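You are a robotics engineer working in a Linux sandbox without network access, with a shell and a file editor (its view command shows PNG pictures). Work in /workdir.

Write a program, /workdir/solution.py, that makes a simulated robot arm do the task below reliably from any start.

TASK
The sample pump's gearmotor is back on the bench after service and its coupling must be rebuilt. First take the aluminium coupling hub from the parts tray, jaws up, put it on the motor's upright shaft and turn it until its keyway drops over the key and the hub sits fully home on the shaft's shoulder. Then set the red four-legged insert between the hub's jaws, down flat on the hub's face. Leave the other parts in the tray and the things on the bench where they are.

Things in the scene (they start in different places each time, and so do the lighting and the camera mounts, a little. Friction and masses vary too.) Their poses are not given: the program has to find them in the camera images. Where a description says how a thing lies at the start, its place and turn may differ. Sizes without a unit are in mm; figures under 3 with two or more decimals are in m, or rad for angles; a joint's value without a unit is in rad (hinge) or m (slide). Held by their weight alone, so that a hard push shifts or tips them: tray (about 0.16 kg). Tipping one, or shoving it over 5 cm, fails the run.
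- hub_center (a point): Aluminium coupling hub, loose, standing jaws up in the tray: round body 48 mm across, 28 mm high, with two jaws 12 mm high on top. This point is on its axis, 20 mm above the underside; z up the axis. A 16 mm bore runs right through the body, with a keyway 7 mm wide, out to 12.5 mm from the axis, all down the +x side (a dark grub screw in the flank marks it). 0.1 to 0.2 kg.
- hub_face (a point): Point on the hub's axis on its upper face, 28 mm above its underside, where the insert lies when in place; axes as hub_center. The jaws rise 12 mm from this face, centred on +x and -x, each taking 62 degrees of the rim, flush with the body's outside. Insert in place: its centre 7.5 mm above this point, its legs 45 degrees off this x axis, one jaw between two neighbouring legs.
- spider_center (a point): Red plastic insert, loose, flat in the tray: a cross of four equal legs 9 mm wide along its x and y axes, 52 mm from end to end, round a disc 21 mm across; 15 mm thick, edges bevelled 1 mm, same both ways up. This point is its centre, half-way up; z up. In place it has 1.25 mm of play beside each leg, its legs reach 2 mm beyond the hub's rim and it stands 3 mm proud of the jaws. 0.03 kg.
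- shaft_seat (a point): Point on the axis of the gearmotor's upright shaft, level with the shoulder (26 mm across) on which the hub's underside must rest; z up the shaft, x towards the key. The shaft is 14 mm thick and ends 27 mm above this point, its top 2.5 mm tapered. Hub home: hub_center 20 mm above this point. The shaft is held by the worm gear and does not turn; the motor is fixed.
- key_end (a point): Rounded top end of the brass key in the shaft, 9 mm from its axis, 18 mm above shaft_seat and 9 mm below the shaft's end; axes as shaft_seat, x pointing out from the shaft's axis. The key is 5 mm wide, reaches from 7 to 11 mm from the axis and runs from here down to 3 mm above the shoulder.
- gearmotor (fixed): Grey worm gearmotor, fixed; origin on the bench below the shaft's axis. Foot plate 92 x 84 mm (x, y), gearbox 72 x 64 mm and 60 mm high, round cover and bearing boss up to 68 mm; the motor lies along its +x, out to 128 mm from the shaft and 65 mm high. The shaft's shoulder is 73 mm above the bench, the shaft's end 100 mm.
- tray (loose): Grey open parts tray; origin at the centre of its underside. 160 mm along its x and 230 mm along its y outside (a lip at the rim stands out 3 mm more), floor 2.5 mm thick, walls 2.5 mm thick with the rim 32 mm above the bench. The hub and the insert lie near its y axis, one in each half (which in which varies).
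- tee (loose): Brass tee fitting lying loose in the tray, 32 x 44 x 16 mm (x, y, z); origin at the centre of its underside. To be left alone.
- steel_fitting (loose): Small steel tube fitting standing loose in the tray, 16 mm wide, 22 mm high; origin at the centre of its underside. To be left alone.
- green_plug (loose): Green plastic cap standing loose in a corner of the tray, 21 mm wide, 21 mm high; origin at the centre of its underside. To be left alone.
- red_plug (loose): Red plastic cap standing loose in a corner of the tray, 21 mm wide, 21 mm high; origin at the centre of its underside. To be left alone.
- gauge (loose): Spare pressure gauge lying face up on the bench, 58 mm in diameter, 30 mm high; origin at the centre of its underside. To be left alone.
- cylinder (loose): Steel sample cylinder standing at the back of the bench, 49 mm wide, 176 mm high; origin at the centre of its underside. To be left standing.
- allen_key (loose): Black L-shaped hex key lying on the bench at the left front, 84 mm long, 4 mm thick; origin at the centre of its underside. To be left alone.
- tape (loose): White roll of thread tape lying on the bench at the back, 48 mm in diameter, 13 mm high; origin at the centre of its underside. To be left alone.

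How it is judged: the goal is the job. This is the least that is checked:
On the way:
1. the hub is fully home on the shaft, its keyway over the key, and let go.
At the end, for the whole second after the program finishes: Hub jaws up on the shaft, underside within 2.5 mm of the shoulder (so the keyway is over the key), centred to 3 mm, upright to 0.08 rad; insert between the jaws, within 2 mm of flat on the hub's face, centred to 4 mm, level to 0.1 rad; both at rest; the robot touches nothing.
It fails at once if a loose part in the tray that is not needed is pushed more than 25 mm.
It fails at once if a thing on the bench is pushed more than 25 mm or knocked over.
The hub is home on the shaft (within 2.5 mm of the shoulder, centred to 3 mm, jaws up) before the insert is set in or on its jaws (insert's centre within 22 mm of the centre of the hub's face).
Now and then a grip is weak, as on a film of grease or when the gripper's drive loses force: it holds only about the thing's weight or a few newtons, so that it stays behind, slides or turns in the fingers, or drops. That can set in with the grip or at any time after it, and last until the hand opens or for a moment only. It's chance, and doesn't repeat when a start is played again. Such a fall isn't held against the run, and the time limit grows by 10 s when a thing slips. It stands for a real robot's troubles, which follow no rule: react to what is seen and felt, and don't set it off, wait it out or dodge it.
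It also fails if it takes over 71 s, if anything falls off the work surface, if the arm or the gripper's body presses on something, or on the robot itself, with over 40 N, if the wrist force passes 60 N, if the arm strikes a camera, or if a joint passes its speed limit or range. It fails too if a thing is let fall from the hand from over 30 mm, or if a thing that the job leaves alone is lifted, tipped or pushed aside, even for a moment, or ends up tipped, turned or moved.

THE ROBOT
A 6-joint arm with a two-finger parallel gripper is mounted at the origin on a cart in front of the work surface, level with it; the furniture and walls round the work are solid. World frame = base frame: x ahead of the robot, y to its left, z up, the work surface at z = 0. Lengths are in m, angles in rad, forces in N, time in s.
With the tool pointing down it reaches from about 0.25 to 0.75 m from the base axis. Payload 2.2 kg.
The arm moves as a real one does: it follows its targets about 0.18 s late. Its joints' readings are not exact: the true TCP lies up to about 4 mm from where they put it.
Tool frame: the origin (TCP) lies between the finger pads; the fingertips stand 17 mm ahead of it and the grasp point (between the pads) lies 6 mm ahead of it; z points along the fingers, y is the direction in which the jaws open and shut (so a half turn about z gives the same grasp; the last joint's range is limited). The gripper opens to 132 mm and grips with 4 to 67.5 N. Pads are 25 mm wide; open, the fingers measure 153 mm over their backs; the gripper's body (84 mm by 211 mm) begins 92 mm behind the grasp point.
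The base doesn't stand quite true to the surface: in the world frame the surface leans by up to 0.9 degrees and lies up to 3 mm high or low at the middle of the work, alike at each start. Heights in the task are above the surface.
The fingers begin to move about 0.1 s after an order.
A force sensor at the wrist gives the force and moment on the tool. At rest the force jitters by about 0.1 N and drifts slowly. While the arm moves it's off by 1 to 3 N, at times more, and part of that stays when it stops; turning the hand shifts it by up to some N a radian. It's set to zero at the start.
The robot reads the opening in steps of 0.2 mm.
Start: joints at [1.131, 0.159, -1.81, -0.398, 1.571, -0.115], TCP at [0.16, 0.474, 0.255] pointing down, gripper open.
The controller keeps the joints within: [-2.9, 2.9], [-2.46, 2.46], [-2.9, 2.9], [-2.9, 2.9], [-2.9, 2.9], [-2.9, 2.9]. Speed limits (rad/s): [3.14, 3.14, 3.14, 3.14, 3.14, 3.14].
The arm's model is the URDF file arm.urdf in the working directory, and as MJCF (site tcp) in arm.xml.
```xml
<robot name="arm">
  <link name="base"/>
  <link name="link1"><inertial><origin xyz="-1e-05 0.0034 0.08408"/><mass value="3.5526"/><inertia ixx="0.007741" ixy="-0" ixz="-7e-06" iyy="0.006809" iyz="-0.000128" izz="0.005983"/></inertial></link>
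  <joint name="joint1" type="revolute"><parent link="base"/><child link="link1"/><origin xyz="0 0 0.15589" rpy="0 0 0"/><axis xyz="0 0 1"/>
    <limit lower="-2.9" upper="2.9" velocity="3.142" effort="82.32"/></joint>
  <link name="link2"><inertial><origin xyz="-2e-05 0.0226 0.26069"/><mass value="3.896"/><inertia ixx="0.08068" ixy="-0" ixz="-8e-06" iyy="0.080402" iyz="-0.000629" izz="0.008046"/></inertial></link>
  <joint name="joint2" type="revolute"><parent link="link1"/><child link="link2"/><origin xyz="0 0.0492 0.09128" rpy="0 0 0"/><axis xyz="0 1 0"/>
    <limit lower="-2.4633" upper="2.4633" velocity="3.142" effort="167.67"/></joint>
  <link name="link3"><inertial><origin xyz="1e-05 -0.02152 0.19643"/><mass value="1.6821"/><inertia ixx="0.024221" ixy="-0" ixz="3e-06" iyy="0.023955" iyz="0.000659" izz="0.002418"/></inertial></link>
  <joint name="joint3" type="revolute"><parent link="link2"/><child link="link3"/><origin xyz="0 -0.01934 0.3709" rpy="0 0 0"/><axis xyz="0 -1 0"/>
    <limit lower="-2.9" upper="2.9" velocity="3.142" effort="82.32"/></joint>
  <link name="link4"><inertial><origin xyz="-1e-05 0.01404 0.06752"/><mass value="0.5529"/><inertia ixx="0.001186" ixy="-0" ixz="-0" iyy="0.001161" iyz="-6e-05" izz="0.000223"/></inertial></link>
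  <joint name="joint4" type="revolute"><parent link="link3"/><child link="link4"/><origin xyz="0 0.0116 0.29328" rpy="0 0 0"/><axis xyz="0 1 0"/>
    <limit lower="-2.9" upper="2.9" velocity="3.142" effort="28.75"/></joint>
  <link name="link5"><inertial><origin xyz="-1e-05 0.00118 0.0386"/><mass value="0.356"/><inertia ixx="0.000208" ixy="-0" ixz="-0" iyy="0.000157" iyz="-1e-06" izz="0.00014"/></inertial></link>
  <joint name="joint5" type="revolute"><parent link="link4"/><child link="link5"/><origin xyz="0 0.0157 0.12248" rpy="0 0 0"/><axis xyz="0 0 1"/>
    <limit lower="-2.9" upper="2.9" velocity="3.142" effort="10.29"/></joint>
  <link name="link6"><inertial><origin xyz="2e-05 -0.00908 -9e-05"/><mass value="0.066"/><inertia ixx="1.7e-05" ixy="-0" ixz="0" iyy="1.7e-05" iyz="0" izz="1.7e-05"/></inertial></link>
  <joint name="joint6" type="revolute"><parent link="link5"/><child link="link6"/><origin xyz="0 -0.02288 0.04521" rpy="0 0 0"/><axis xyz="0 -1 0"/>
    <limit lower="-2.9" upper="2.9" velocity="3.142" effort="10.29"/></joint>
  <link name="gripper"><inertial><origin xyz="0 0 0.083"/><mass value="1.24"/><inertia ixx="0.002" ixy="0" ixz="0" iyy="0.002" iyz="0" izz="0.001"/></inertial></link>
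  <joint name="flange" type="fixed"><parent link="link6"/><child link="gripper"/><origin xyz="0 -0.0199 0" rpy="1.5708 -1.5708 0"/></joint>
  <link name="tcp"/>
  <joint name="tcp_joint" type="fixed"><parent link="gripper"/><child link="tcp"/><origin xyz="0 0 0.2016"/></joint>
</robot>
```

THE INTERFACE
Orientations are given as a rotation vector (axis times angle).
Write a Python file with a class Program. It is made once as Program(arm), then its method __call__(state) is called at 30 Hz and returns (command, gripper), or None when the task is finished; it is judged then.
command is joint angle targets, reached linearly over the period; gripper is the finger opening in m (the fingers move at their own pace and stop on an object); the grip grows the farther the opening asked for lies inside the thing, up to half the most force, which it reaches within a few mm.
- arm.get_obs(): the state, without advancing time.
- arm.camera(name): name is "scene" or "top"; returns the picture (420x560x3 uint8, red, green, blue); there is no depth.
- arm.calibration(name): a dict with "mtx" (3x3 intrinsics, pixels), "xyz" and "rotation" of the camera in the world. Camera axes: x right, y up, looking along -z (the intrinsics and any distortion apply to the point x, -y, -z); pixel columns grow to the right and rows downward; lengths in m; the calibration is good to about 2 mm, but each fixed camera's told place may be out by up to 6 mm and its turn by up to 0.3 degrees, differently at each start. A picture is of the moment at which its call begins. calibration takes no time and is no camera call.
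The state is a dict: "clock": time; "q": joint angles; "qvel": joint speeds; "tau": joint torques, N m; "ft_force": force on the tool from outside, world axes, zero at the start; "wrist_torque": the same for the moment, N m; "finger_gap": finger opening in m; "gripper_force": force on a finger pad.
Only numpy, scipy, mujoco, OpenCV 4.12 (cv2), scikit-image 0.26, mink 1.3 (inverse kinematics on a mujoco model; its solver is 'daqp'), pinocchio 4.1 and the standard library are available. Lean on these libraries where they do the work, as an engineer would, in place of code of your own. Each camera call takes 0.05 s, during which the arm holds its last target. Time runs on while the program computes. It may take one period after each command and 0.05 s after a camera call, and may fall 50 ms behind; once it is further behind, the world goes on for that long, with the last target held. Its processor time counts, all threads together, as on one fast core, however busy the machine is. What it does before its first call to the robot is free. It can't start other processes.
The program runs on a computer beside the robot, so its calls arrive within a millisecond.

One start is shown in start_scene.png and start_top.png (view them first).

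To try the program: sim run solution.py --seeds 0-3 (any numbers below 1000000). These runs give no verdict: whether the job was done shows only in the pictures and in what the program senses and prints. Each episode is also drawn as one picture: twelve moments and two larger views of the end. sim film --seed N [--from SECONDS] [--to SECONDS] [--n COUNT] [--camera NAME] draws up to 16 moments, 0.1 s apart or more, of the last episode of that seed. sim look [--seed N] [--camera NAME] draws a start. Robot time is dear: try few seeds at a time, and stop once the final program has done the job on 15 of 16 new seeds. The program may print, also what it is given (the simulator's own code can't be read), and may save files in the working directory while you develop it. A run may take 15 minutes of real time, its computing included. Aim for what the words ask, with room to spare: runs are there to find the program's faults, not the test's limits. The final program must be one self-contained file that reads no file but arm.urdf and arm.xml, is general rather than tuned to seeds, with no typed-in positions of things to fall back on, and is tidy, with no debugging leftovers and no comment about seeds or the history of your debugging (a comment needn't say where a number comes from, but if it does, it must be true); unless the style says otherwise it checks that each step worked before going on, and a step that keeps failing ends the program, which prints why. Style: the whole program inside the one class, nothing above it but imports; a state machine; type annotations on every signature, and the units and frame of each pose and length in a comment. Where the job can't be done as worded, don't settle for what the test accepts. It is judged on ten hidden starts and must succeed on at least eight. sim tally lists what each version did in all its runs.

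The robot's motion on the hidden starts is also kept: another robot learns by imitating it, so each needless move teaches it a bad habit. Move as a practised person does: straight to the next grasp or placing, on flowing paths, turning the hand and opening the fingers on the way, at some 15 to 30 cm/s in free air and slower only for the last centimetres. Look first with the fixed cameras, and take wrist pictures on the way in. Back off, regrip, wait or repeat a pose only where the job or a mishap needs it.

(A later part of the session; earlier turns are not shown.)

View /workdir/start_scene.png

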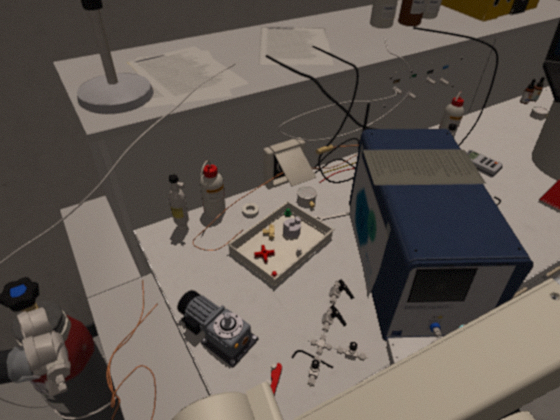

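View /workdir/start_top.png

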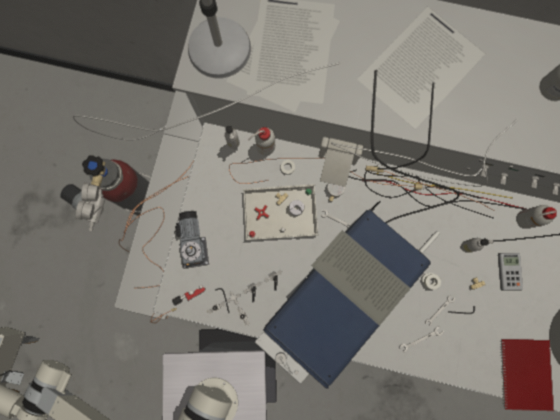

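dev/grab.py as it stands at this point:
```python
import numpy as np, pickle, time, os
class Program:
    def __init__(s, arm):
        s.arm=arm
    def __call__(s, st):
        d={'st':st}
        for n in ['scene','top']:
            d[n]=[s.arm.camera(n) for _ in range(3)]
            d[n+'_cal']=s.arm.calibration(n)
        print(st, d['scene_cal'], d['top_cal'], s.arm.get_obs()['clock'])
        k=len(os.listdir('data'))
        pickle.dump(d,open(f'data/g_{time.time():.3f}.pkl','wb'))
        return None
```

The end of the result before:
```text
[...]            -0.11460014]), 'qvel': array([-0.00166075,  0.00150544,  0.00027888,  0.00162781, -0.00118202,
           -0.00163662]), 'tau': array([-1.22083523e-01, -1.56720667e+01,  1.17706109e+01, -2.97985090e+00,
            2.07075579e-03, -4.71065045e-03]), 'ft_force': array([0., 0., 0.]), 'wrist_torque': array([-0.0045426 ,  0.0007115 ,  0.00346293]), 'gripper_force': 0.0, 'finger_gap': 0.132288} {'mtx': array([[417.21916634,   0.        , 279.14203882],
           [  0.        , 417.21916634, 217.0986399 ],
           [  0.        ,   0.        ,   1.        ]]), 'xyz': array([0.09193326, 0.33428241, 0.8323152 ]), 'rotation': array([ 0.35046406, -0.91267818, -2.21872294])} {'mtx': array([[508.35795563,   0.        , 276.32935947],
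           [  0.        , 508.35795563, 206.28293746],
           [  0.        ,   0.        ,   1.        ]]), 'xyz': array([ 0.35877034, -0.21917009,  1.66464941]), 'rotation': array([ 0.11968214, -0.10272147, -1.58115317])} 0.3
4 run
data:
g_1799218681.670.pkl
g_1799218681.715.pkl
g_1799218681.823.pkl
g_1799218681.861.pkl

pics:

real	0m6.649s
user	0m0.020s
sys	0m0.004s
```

```bash
cd /workdir; cat > dev/common.py <<'E'
import numpy as np, pickle, glob, cv2
from scipy.spatial.transform import Rotation as Rot
def load():
    return [pickle.load(open(f,'rb')) for f in sorted(glob.glob('/workdir/data/g_*.pkl'))]
def proj(cal,P):
    R=Rot.from_rotvec(cal['rotation']).as_matrix()
    c=(np.asarray(P)-cal['xyz'])@R*[1,-1,-1]
    u=c@cal['mtx'].T
    return u[...,:2]/u[...,2:]
def ortho(im,cal,x0,x1,y0,y1,z,res):
    xs=np.arange(x1,x0,-res); ys=np.arange(y1,y0,-res)
    X,Y=np.meshgrid(xs,ys,indexing='ij')
    uv=proj(cal,np.stack([X,Y,np.full_like(X,z)],-1)).astype(np.float32)
    return cv2.remap(im,uv[...,0],uv[...,1],cv2.INTER_CUBIC)
E
python - <<'E'
import sys; sys.path.insert(0,'dev')
from common import *
D=load()
rows=[]
for d in D:
    r=[]
    for n in ['top','scene']:
        im=np.mean(d[n],0).astype(np.uint8)
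        r.append(ortho(im,d[n+'_cal'],0.2,0.8,-0.35,0.4,0.02,0.0015))
    rows.append(np.hstack(r))
    print(np.std(np.array(d['top'],float),0).mean(),np.std(np.array(d['scene'],float),0).mean())
cv2.imwrite('/tmp/a.png',np.vstack(rows)[...,::-1])
E
```

View /tmp/a.png

```text
0.3793950002533483 1.3606795098589783
0.38196245735776657 1.3416646029632342
0.38091990154451966 1.3467797233291572
0.37612382172701736 1.322804506237145
```

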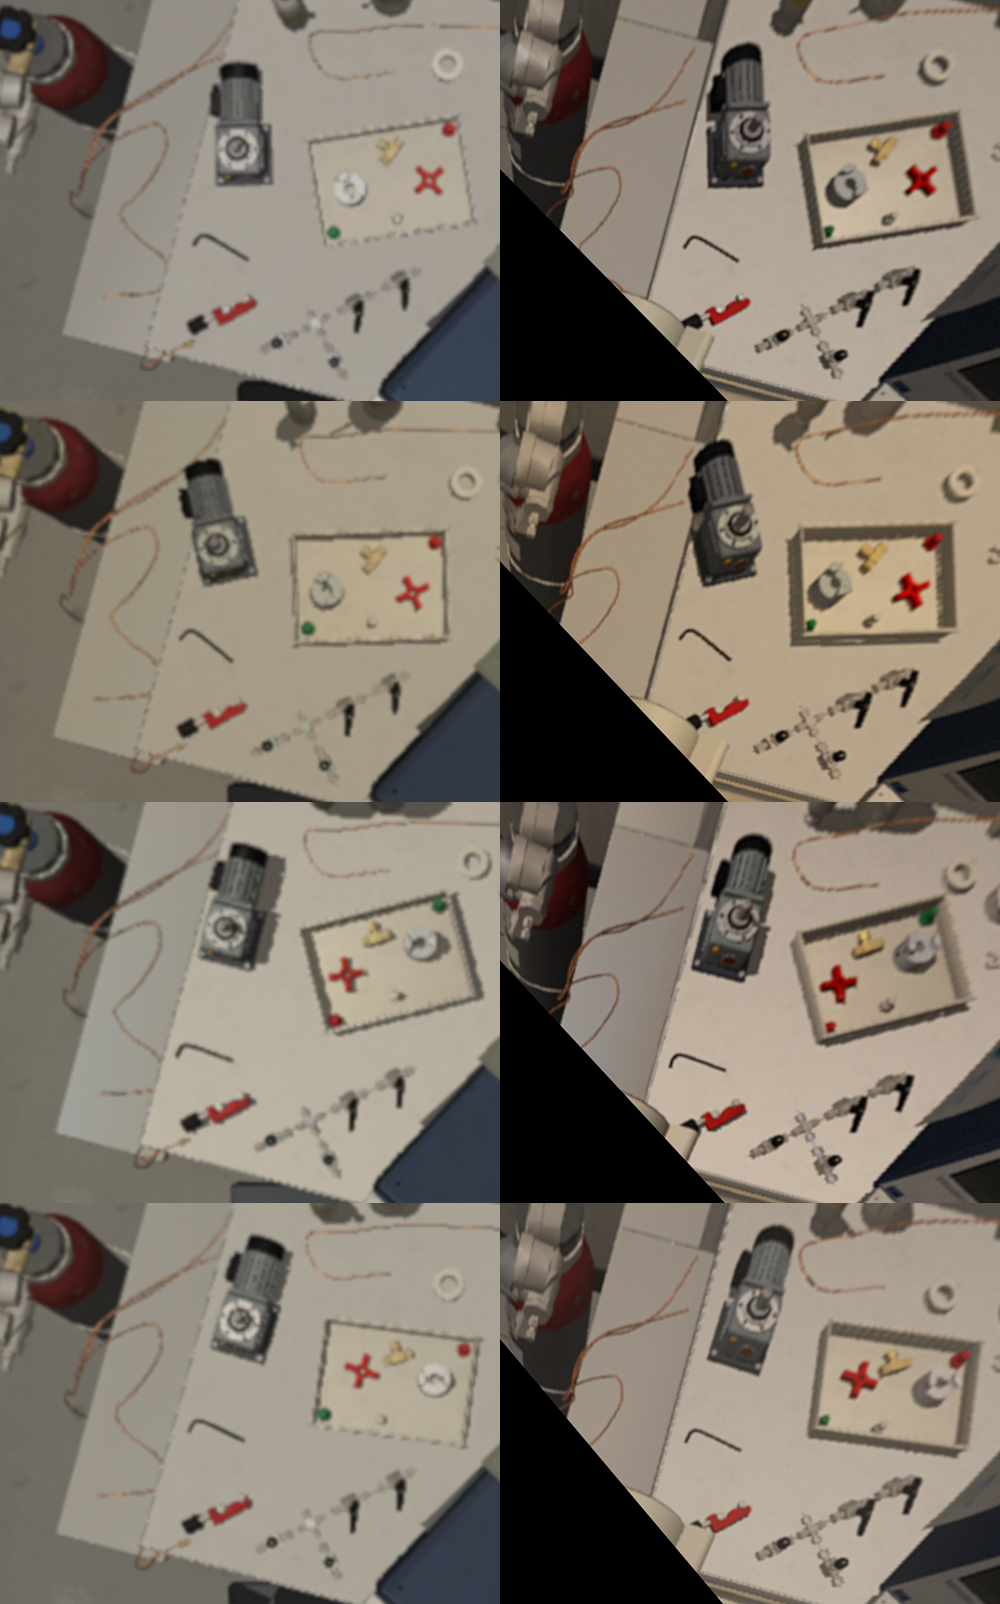

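```bash
cd /workdir; sed -i '/print(st/d' dev/grab.py; for s in $(seq 4 19); do sim run dev/grab.py --seeds $s | head -1; done; ls data | wc -l; sim look --seed 0; sim look --seed 0 --camera foo; sim film --seed 0 --n 2; ls pics
python - <<'E'
import sys; sys.path.insert(0,'dev')
from common import *
D=load()
rows=[]
T=[]
for d in D:
    im=np.mean(d['scene'],0).astype(np.uint8)
    T.append(ortho(im,d['scene_cal'],0.38,0.75,-0.36,0.16,0.02,0.0015))
cv2.imwrite('/tmp/a.png',np.vstack([np.hstack(T[i:i+4]) for i in range(0,20,4)])[...,::-1])
E
```

View /tmp/a.png

```text
seed 4: ran (1.6 s)
seed 5: ran (1.6 s)
seed 6: ran (1.6 s)
seed 7: ran (1.6 s)
seed 8: ran (1.6 s)
seed 9: ran (1.6 s)
seed 10: ran (1.6 s)
seed 11: ran (1.6 s)
seed 12: ran (1.6 s)
seed 13: ran (1.6 s)
seed 14: ran (1.6 s)
seed 15: ran (1.6 s)
seed 16: ran (1.6 s)
seed 17: ran (1.6 s)
seed 18: ran (1.6 s)
seed 19: ran (1.6 s)
20
picture: /workdir/pics/look_1.png
picture: /workdir/pics/part_0_0.png
look_1.png
part_0_0.png
refused: cameras: scene, top
```

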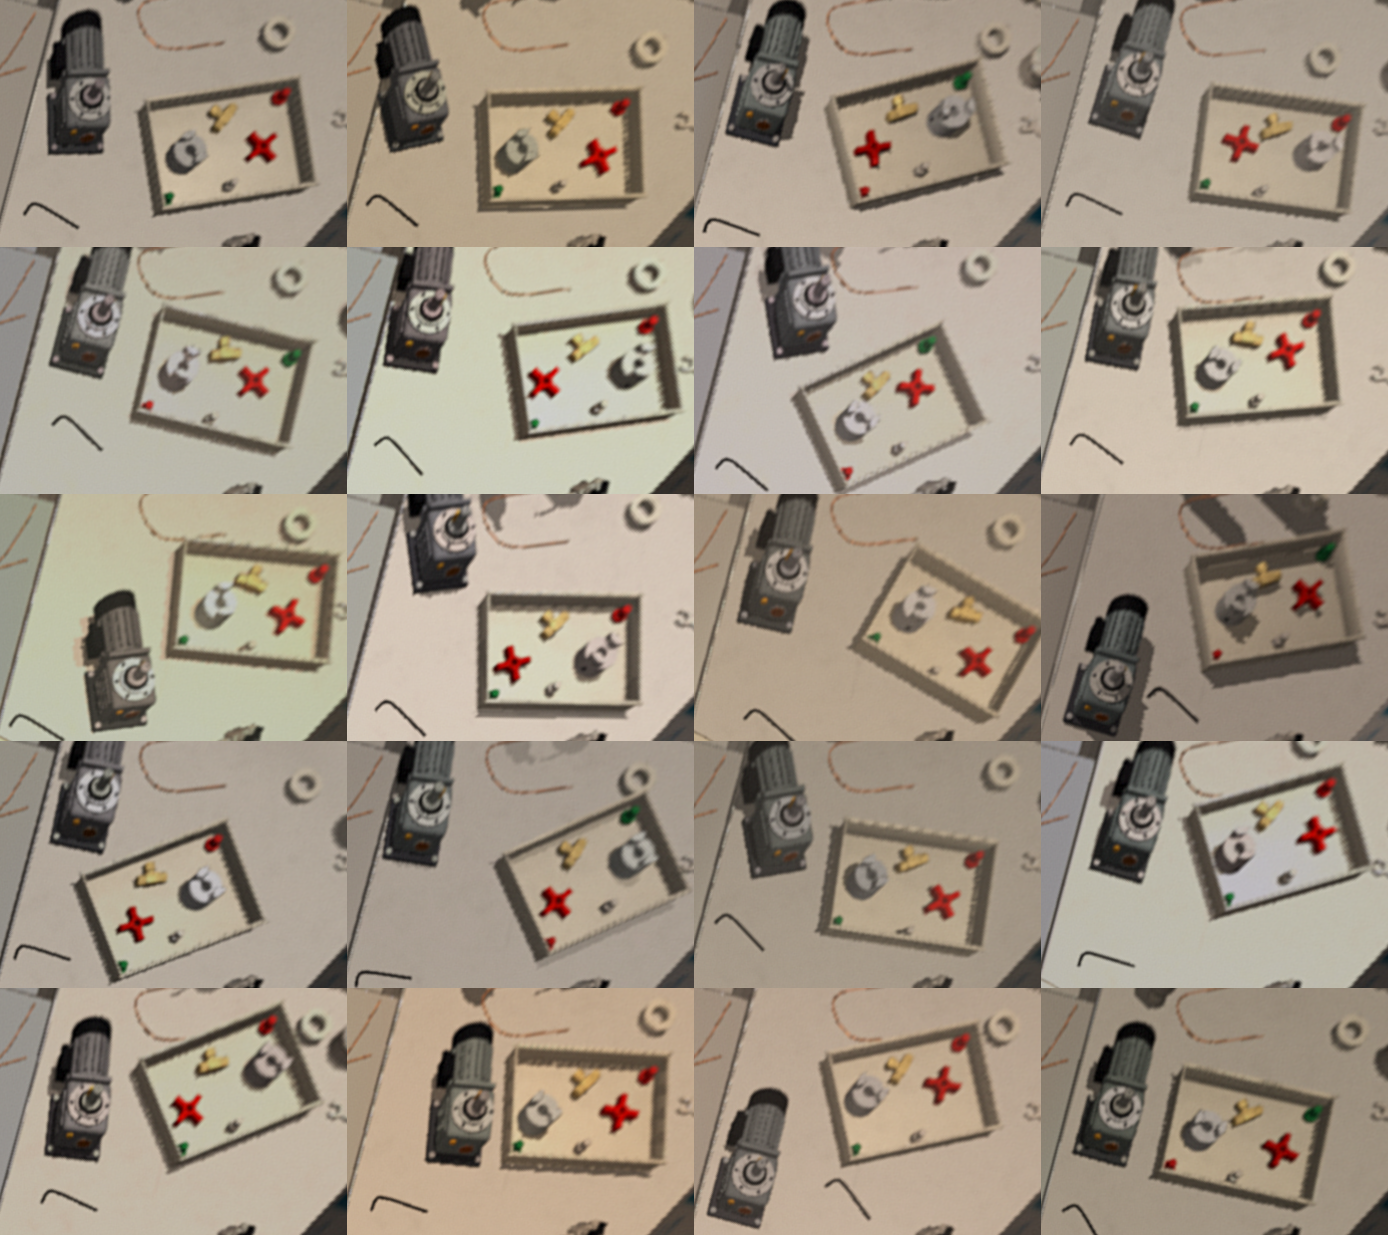

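```bash
cd /workdir; cat > dev/rough.py <<'E'
# hand-read rough positions in the contact sheet (dev only)
import numpy as np
hub=[(187,150),(520,150),(950,115),(1317,150),(180,368),(633,366),(858,420),(1217,366),(217,603),(597,655),(918,607),(1237,602),(205,887),(638,853),(866,876),(1235,851),(270,1062),(540,1112),(868,1092),(1206,1128)]
mot=[(90,98),(425,92),(772,82),(1138,72),(100,312),(430,308),(815,296),(1132,300),(133,680),(455,528),(787,570),(1112,682),(98,792),(430,800),(788,814),(1142,814),(88,1104),(474,1110),(755,1172),(1120,1106)]
def w(L):
    return np.array([[0.75-(v-247*(i//4))*0.0015,0.16-(u-347*(i%4))*0.0015] for i,(u,v) in enumerate(L)])
hub=w(hub);mot=w(mot)
E
python - <<'E'
import sys; sys.path.insert(0,'dev')
from common import *
import rough
D=load()
for name,L in [('hub',rough.hub),('mot',rough.mot)]:
  T=[]
  for d,p in zip(D,L):
    P=np.r_[p,0.02]
    if name=='mot':
        c=d['scene_cal']['xyz']; P=c+(P-c)*(c[2]-0.073)/(c[2]-0.02)
    t=[]
    for n in ['scene','top']:
        im=np.mean(d[n],0)
        u,v=proj(d[n+'_cal'],P).round().astype(int)
        h=17 if name=='hub' else 20
        c=im[v-h:v+h,u-h:u+h]
        c=np.clip(c/np.percentile(c,99.5)*255,0,255).astype(np.uint8)
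        t.append(cv2.resize(c,(238,238),interpolation=cv2.INTER_CUBIC))
    T.append(np.hstack(t))
  cv2.imwrite(f'/tmp/{name}.png',np.vstack([np.hstack(T[i:i+4]) for i in range(0,20,4)])[...,::-1])
E
```

View /tmp/hub.png

View /tmp/mot.png

View /workdir/pics/part_0_0.png

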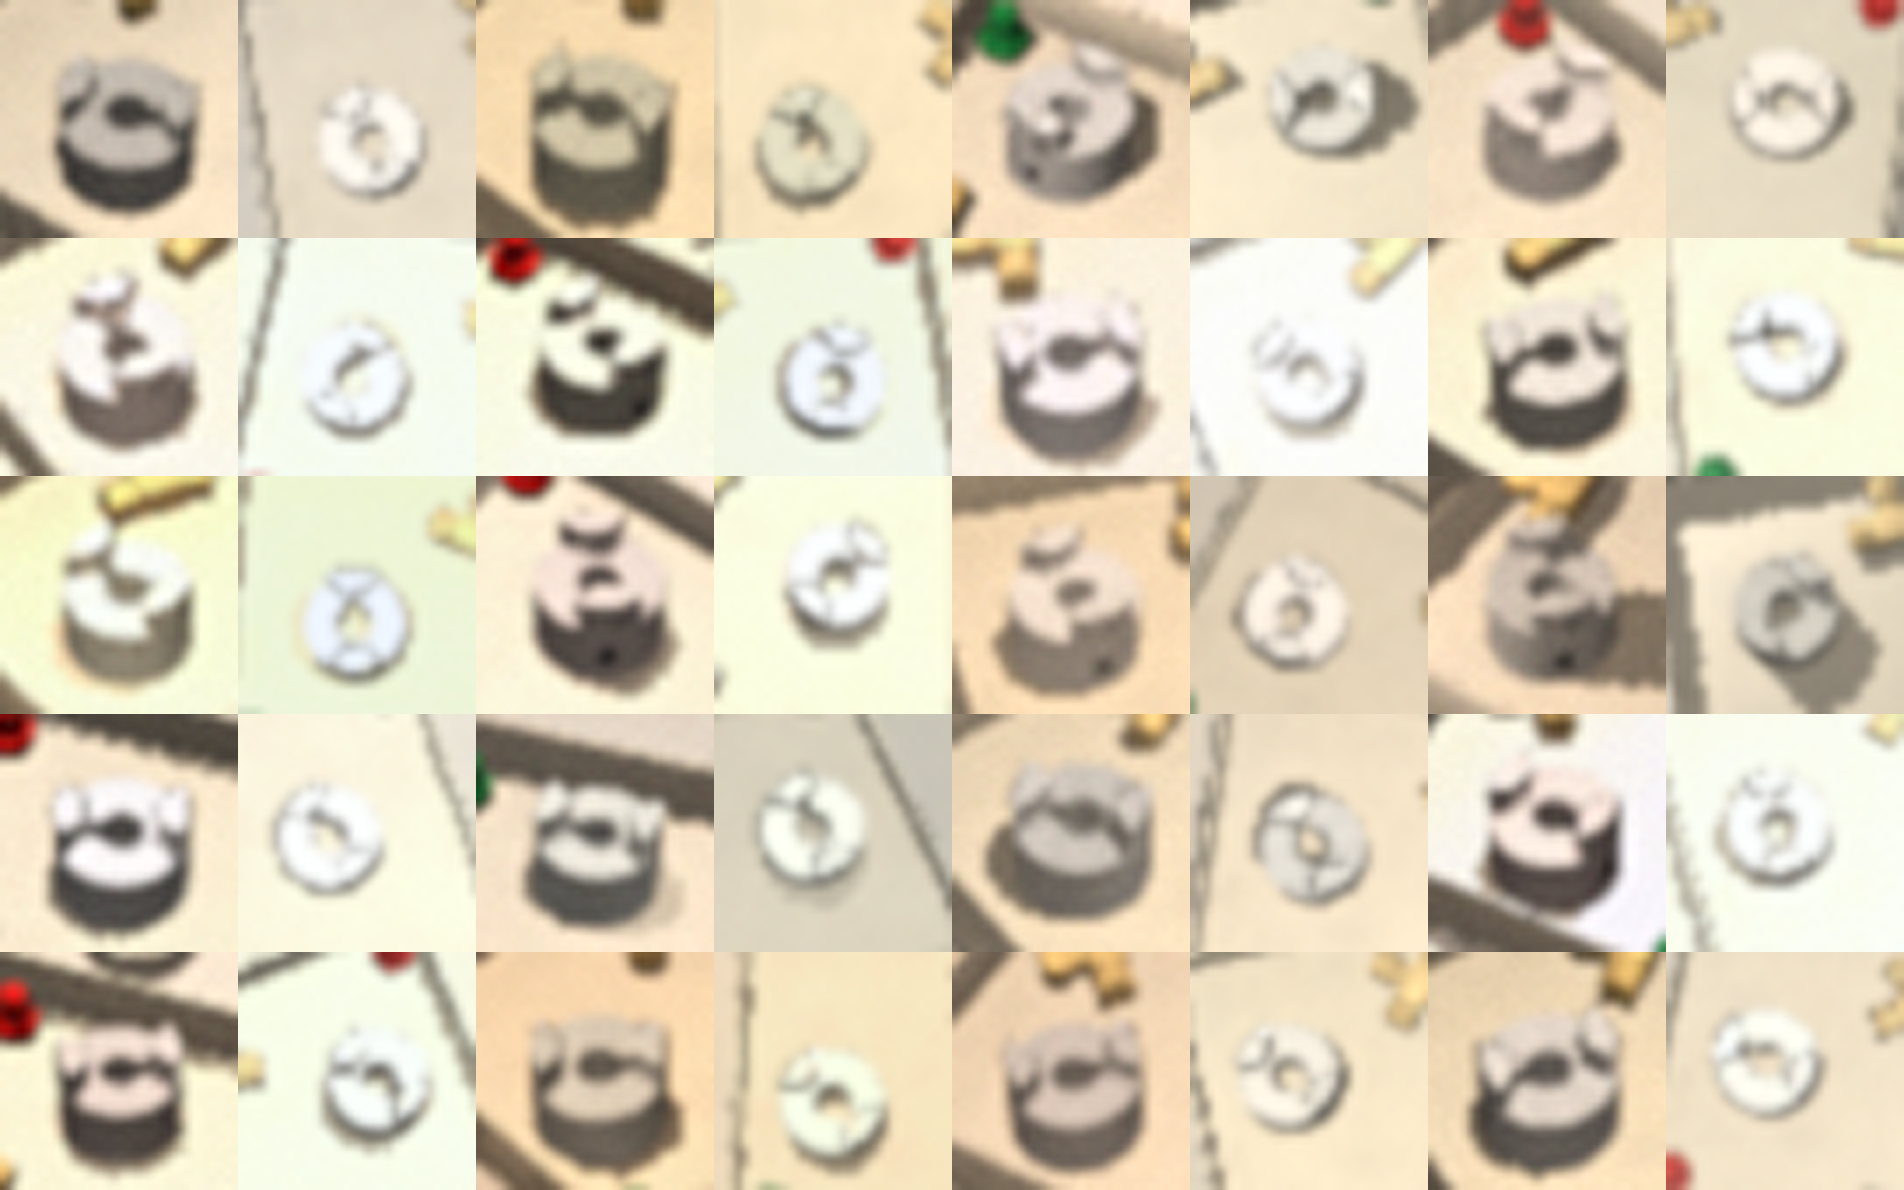

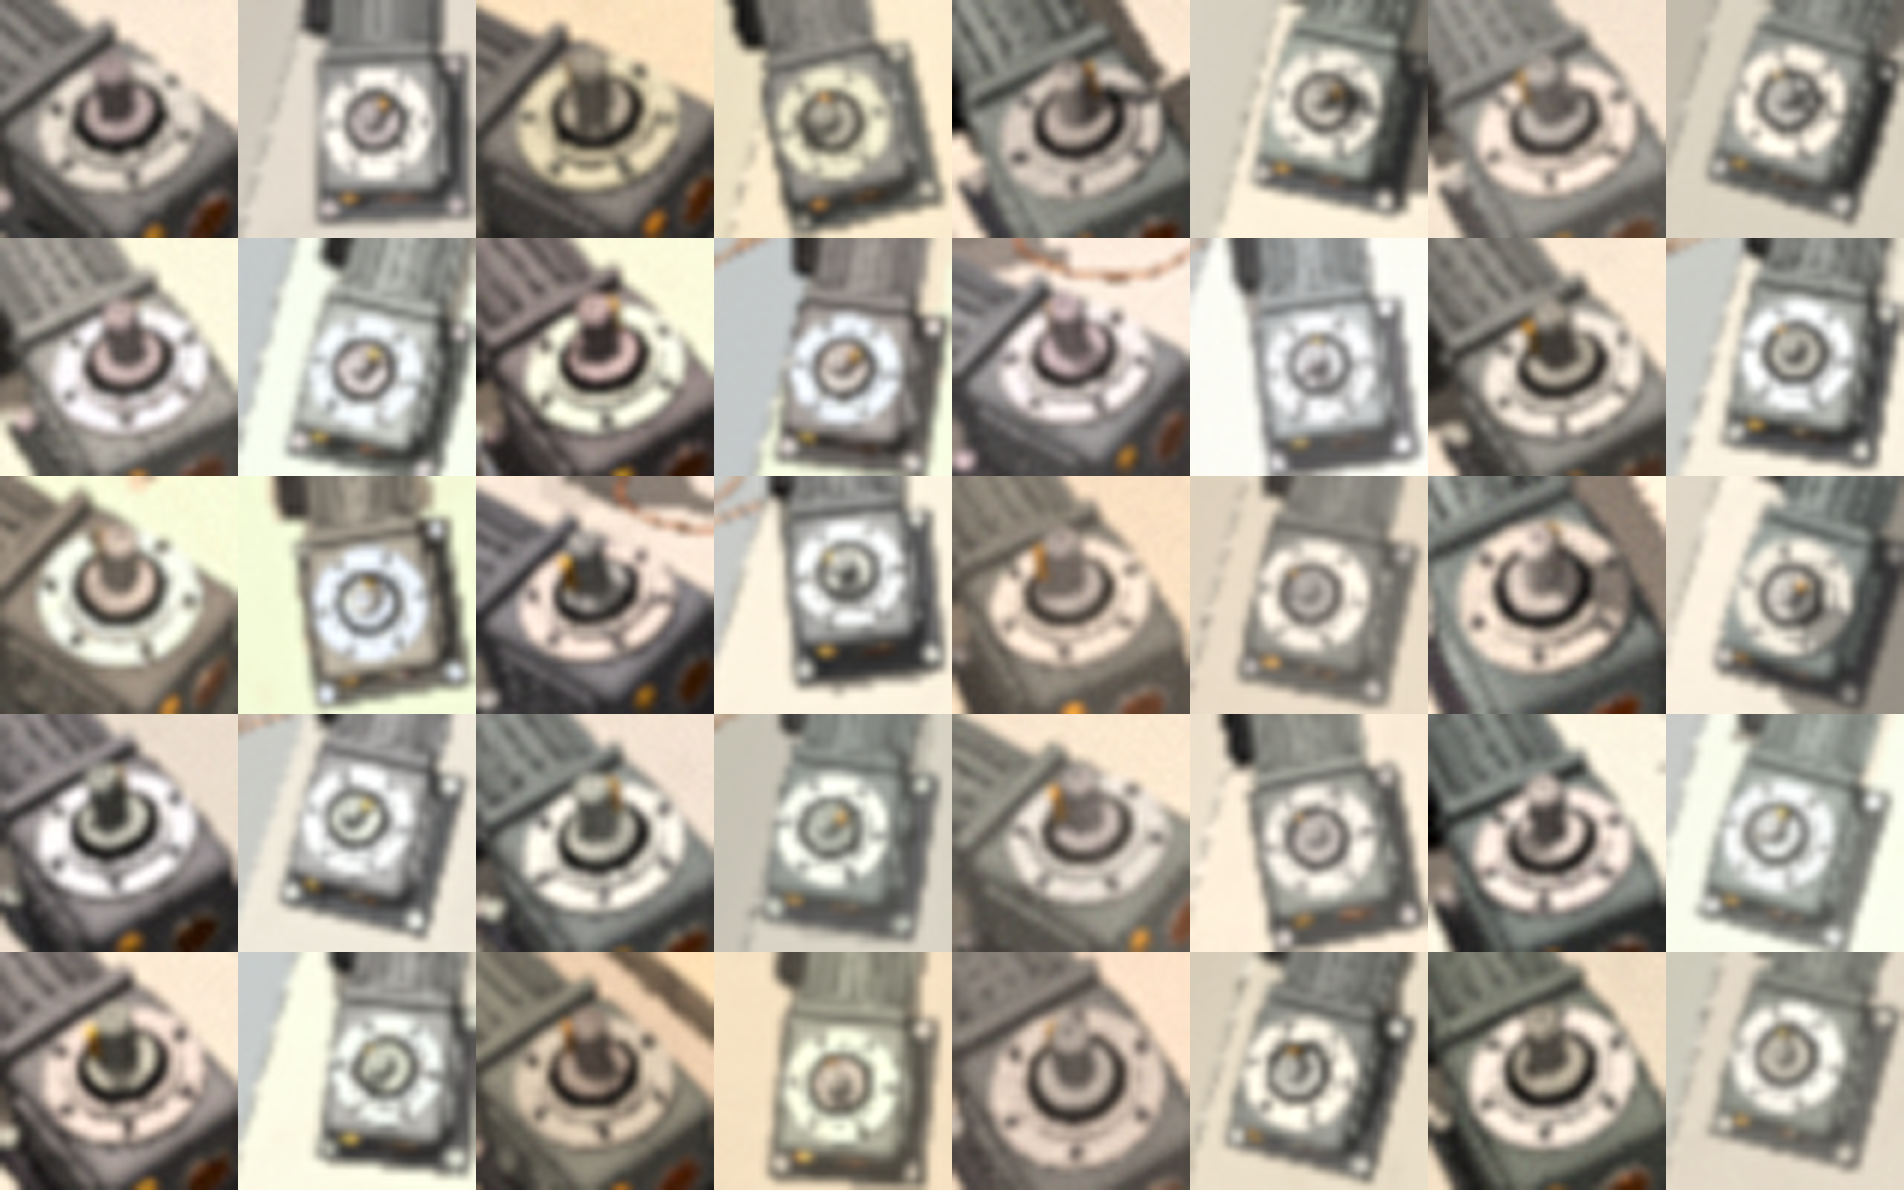

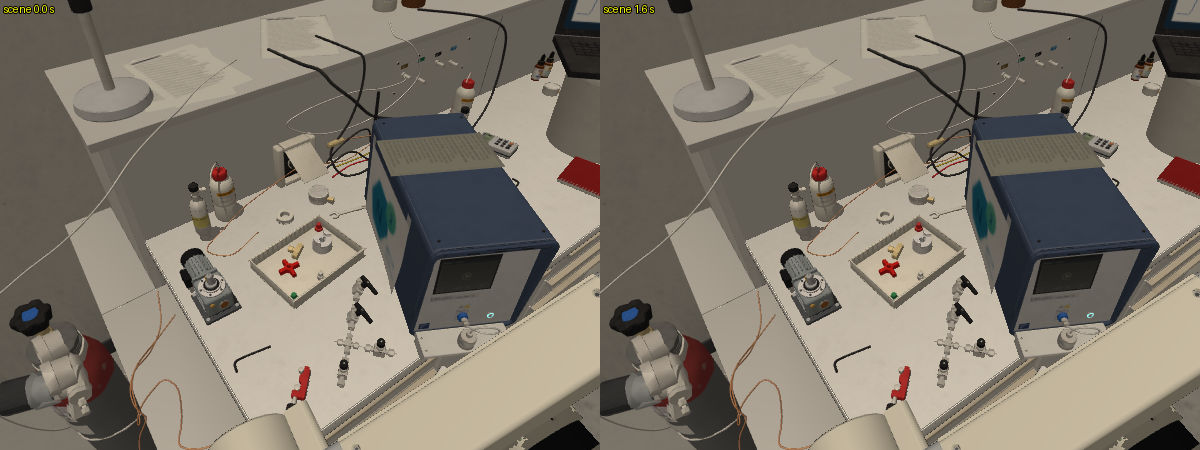

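```bash
cd /workdir; python - <<'E'
import sys; sys.path.insert(0,'dev')
from common import *
D=load()
d=D[7]
cv2.imwrite('/tmp/s.png',cv2.resize(np.mean(d['scene'],0).astype(np.uint8),None,fx=3,fy=3,interpolation=cv2.INTER_CUBIC)[...,::-1])
cv2.imwrite('/tmp/t.png',cv2.resize(np.mean(d['top'],0).astype(np.uint8),None,fx=3,fy=3,interpolation=cv2.INTER_CUBIC)[...,::-1])
E
MUJOCO_GL=osmesa python -c "
import mujoco
m=mujoco.MjModel.from_xml_path('arm.xml'); print(mujoco.__version__); r=mujoco.Renderer(m)" 2>&1 | tail -1; python -c "import matplotlib; print(matplotlib.__version__)"; pip list 2>/dev/null | head -60
```

View /tmp/s.png

View /tmp/t.png

```text
AttributeError: 'NoneType' object has no attribute 'glGetError'
Traceback (most recent call last):
  File "<string>", line 1, in <module>
    import matplotlib; print(matplotlib.__version__)
    ^^^^^^^^^^^^^^^^^
ModuleNotFoundError: No module named 'matplotlib'
```

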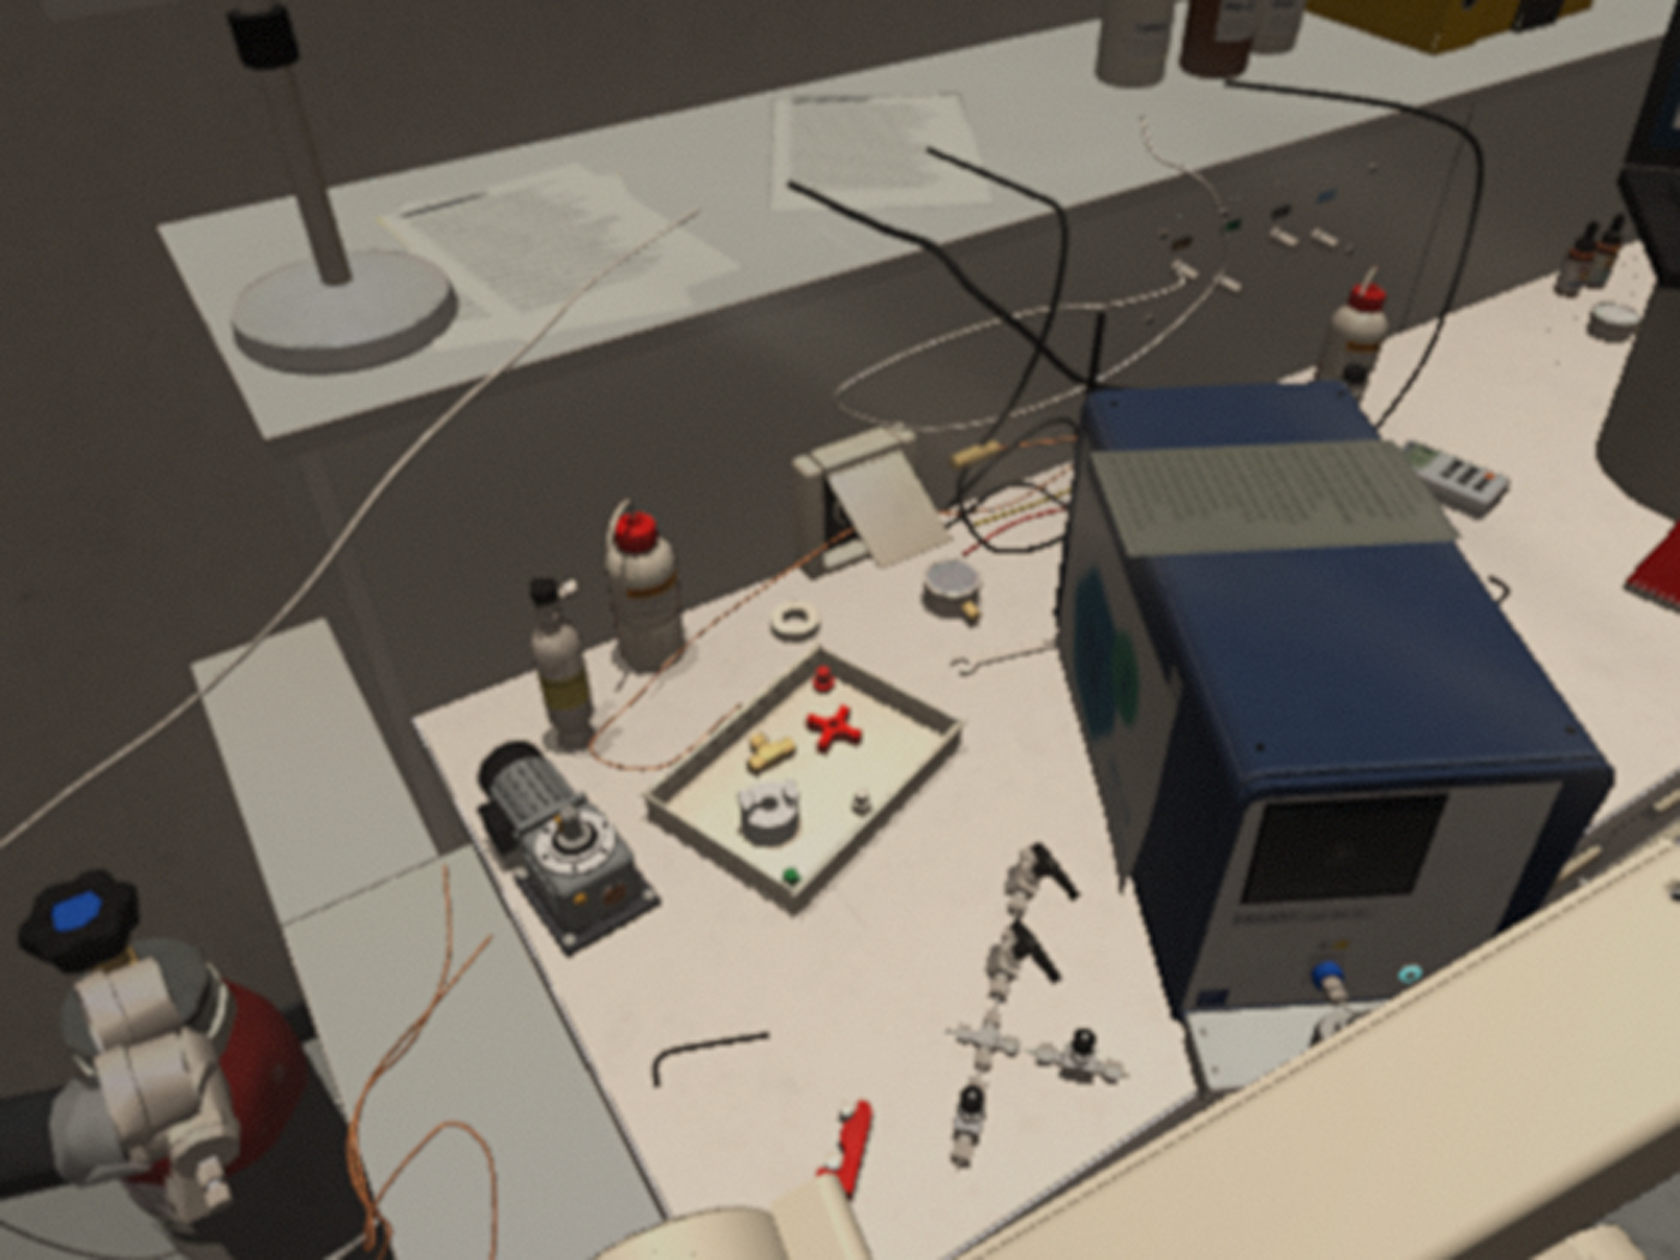

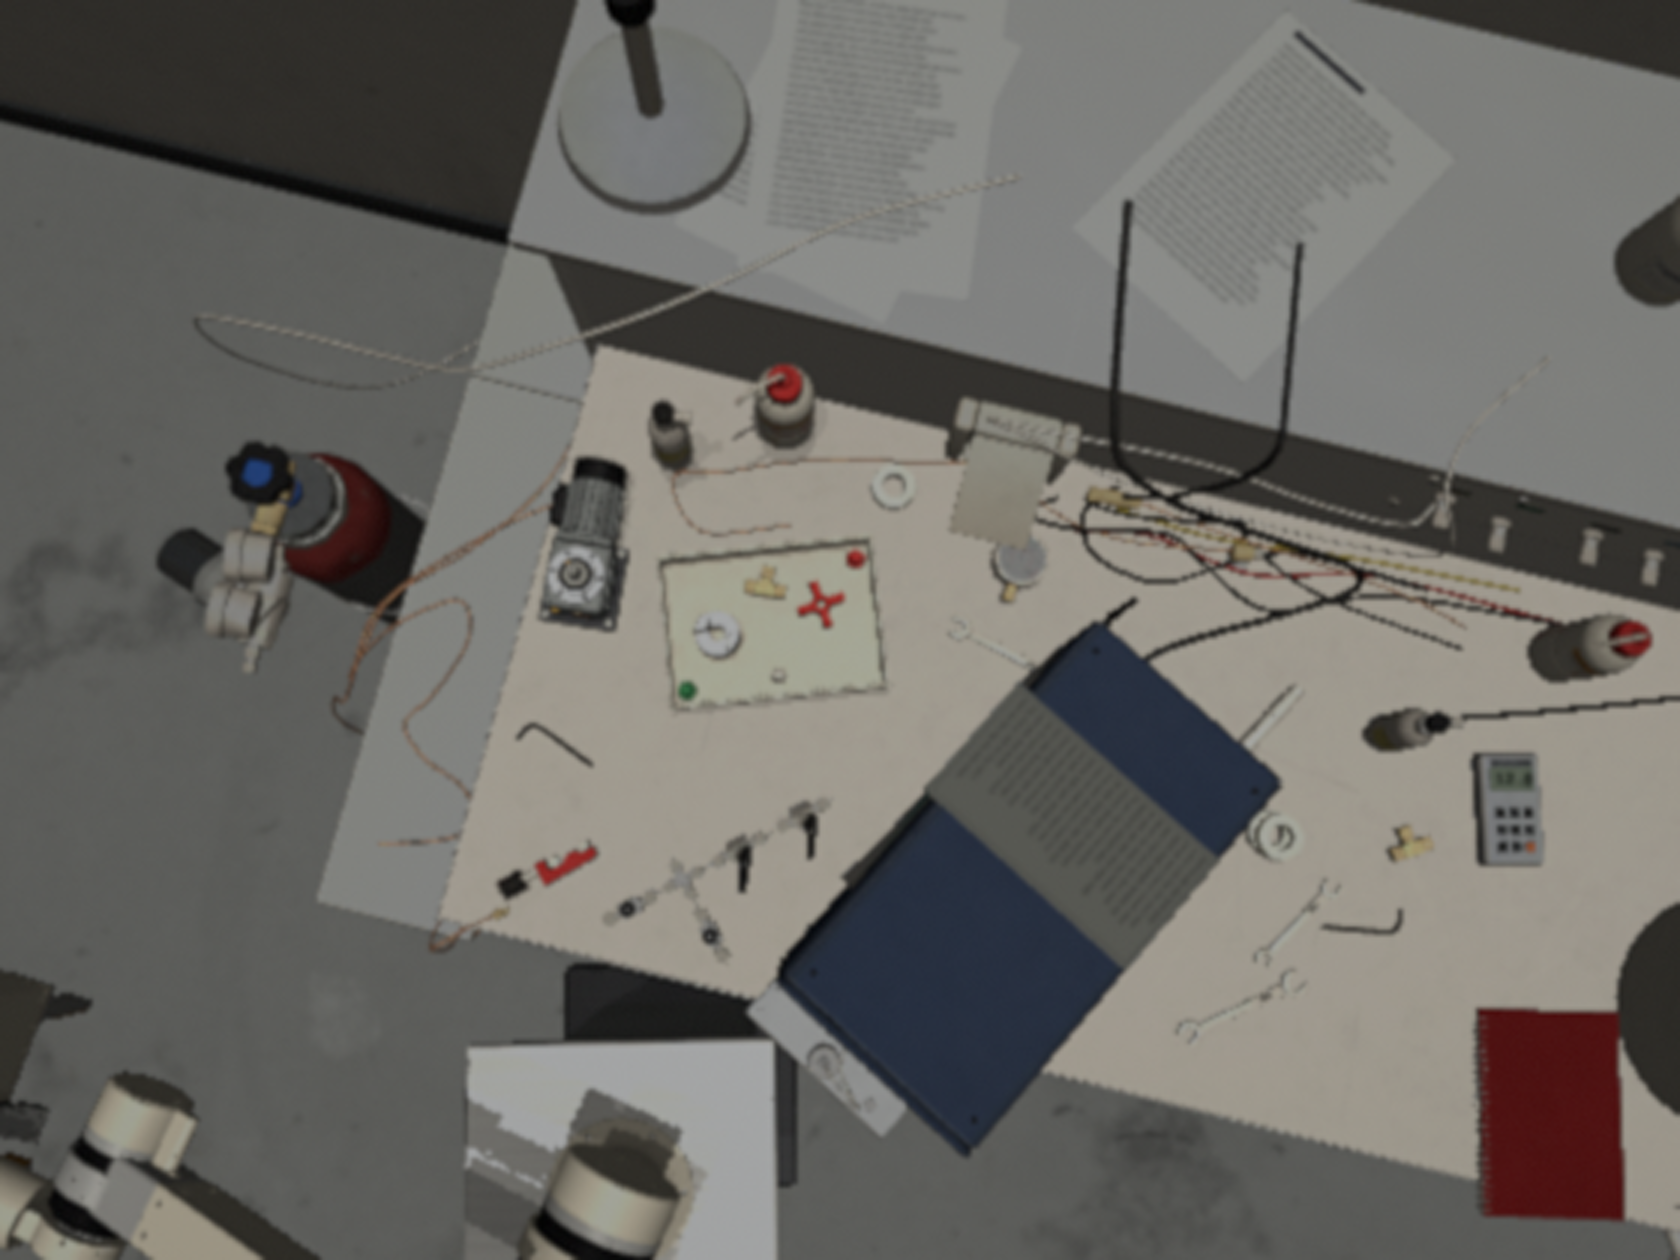

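```bash
cd /workdir; cat >> dev/common.py <<'E'
def ray(cal,uv):
    R=Rot.from_rotvec(cal['rotation']).as_matrix()
    v=np.linalg.solve(cal['mtx'],np.r_[uv,1])*[1,-1,-1]
    v=R@v; return v/np.linalg.norm(v)
def tri(cals,uvs):
    A=np.zeros((3,3));b=np.zeros(3)
    for c,u in zip(cals,uvs):
        r=ray(c,u);M=np.eye(3)-np.outer(r,r);A+=M;b+=M@c['xyz']
    p=np.linalg.solve(A,b)
    return p,[np.linalg.norm(np.cross(ray(c,u),p-c['xyz'])) for c,u in zip(cals,uvs)]
E
python - <<'E'
import sys; sys.path.insert(0,'dev')
from common import *
D=load()
d=D[7]
for n,s,t in [('screw FL',(1259,747),(813,972)),('screw BL',(1114,404),(1096,650)),('screw FR',(1571,731),(974,1120)),('corner FL',(1240,785),(782,975)),('corner BL',(1087,397),(1100,622)),('valve',(77,912),(257,472)),('reg',(215,1195),(250,660)),('bottle',(636,522),(785,381)),('cyl',(544,586),(663,411)),('shelf',(266,438),(510,241)),('benchcorner',(414,719),(599,346)),('flap',(888,566),(950,530)),('spider',(833,728),(821,604)),('shaft',(575,835),(575,573))]:
    p,e=tri([d['scene_cal'],d['top_cal']],[(np.array(s)-1)/3,(np.array(t)-1)/3]); print(n,p.round(3),np.round(e,4))
E
```

```text
screw FL [ 0.241 -0.203  0.262] [0.0022 0.0022]
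screw BL [ 0.523 -0.466  0.257] [0.0037 0.0037]
screw FR [ 0.111 -0.341  0.261] [0.0031 0.0031]
corner FL [ 0.237 -0.175  0.254] [0.0032 0.0032]
corner BL [ 0.551 -0.472  0.249] [0.0025 0.0025]
valve [0.718 0.328 0.188] [0.0023 0.0023]
reg [0.544 0.356 0.113] [0.0021 0.0021]
bottle [ 0.815 -0.184  0.144] [0.0038 0.0038]
cyl [ 0.78  -0.063  0.167] [0.0029 0.0029]
shelf [0.898 0.062 0.316] [0.0018 0.0018]
benchcorner [ 0.907  0.026 -0.01 ] [0.0026 0.0026]
flap [ 0.672 -0.355  0.071] [0.0066 0.0066]
spider [ 0.609 -0.218  0.002] [0.0029 0.0029]
shaft [0.636 0.039 0.065] [0.003 0.003]
```

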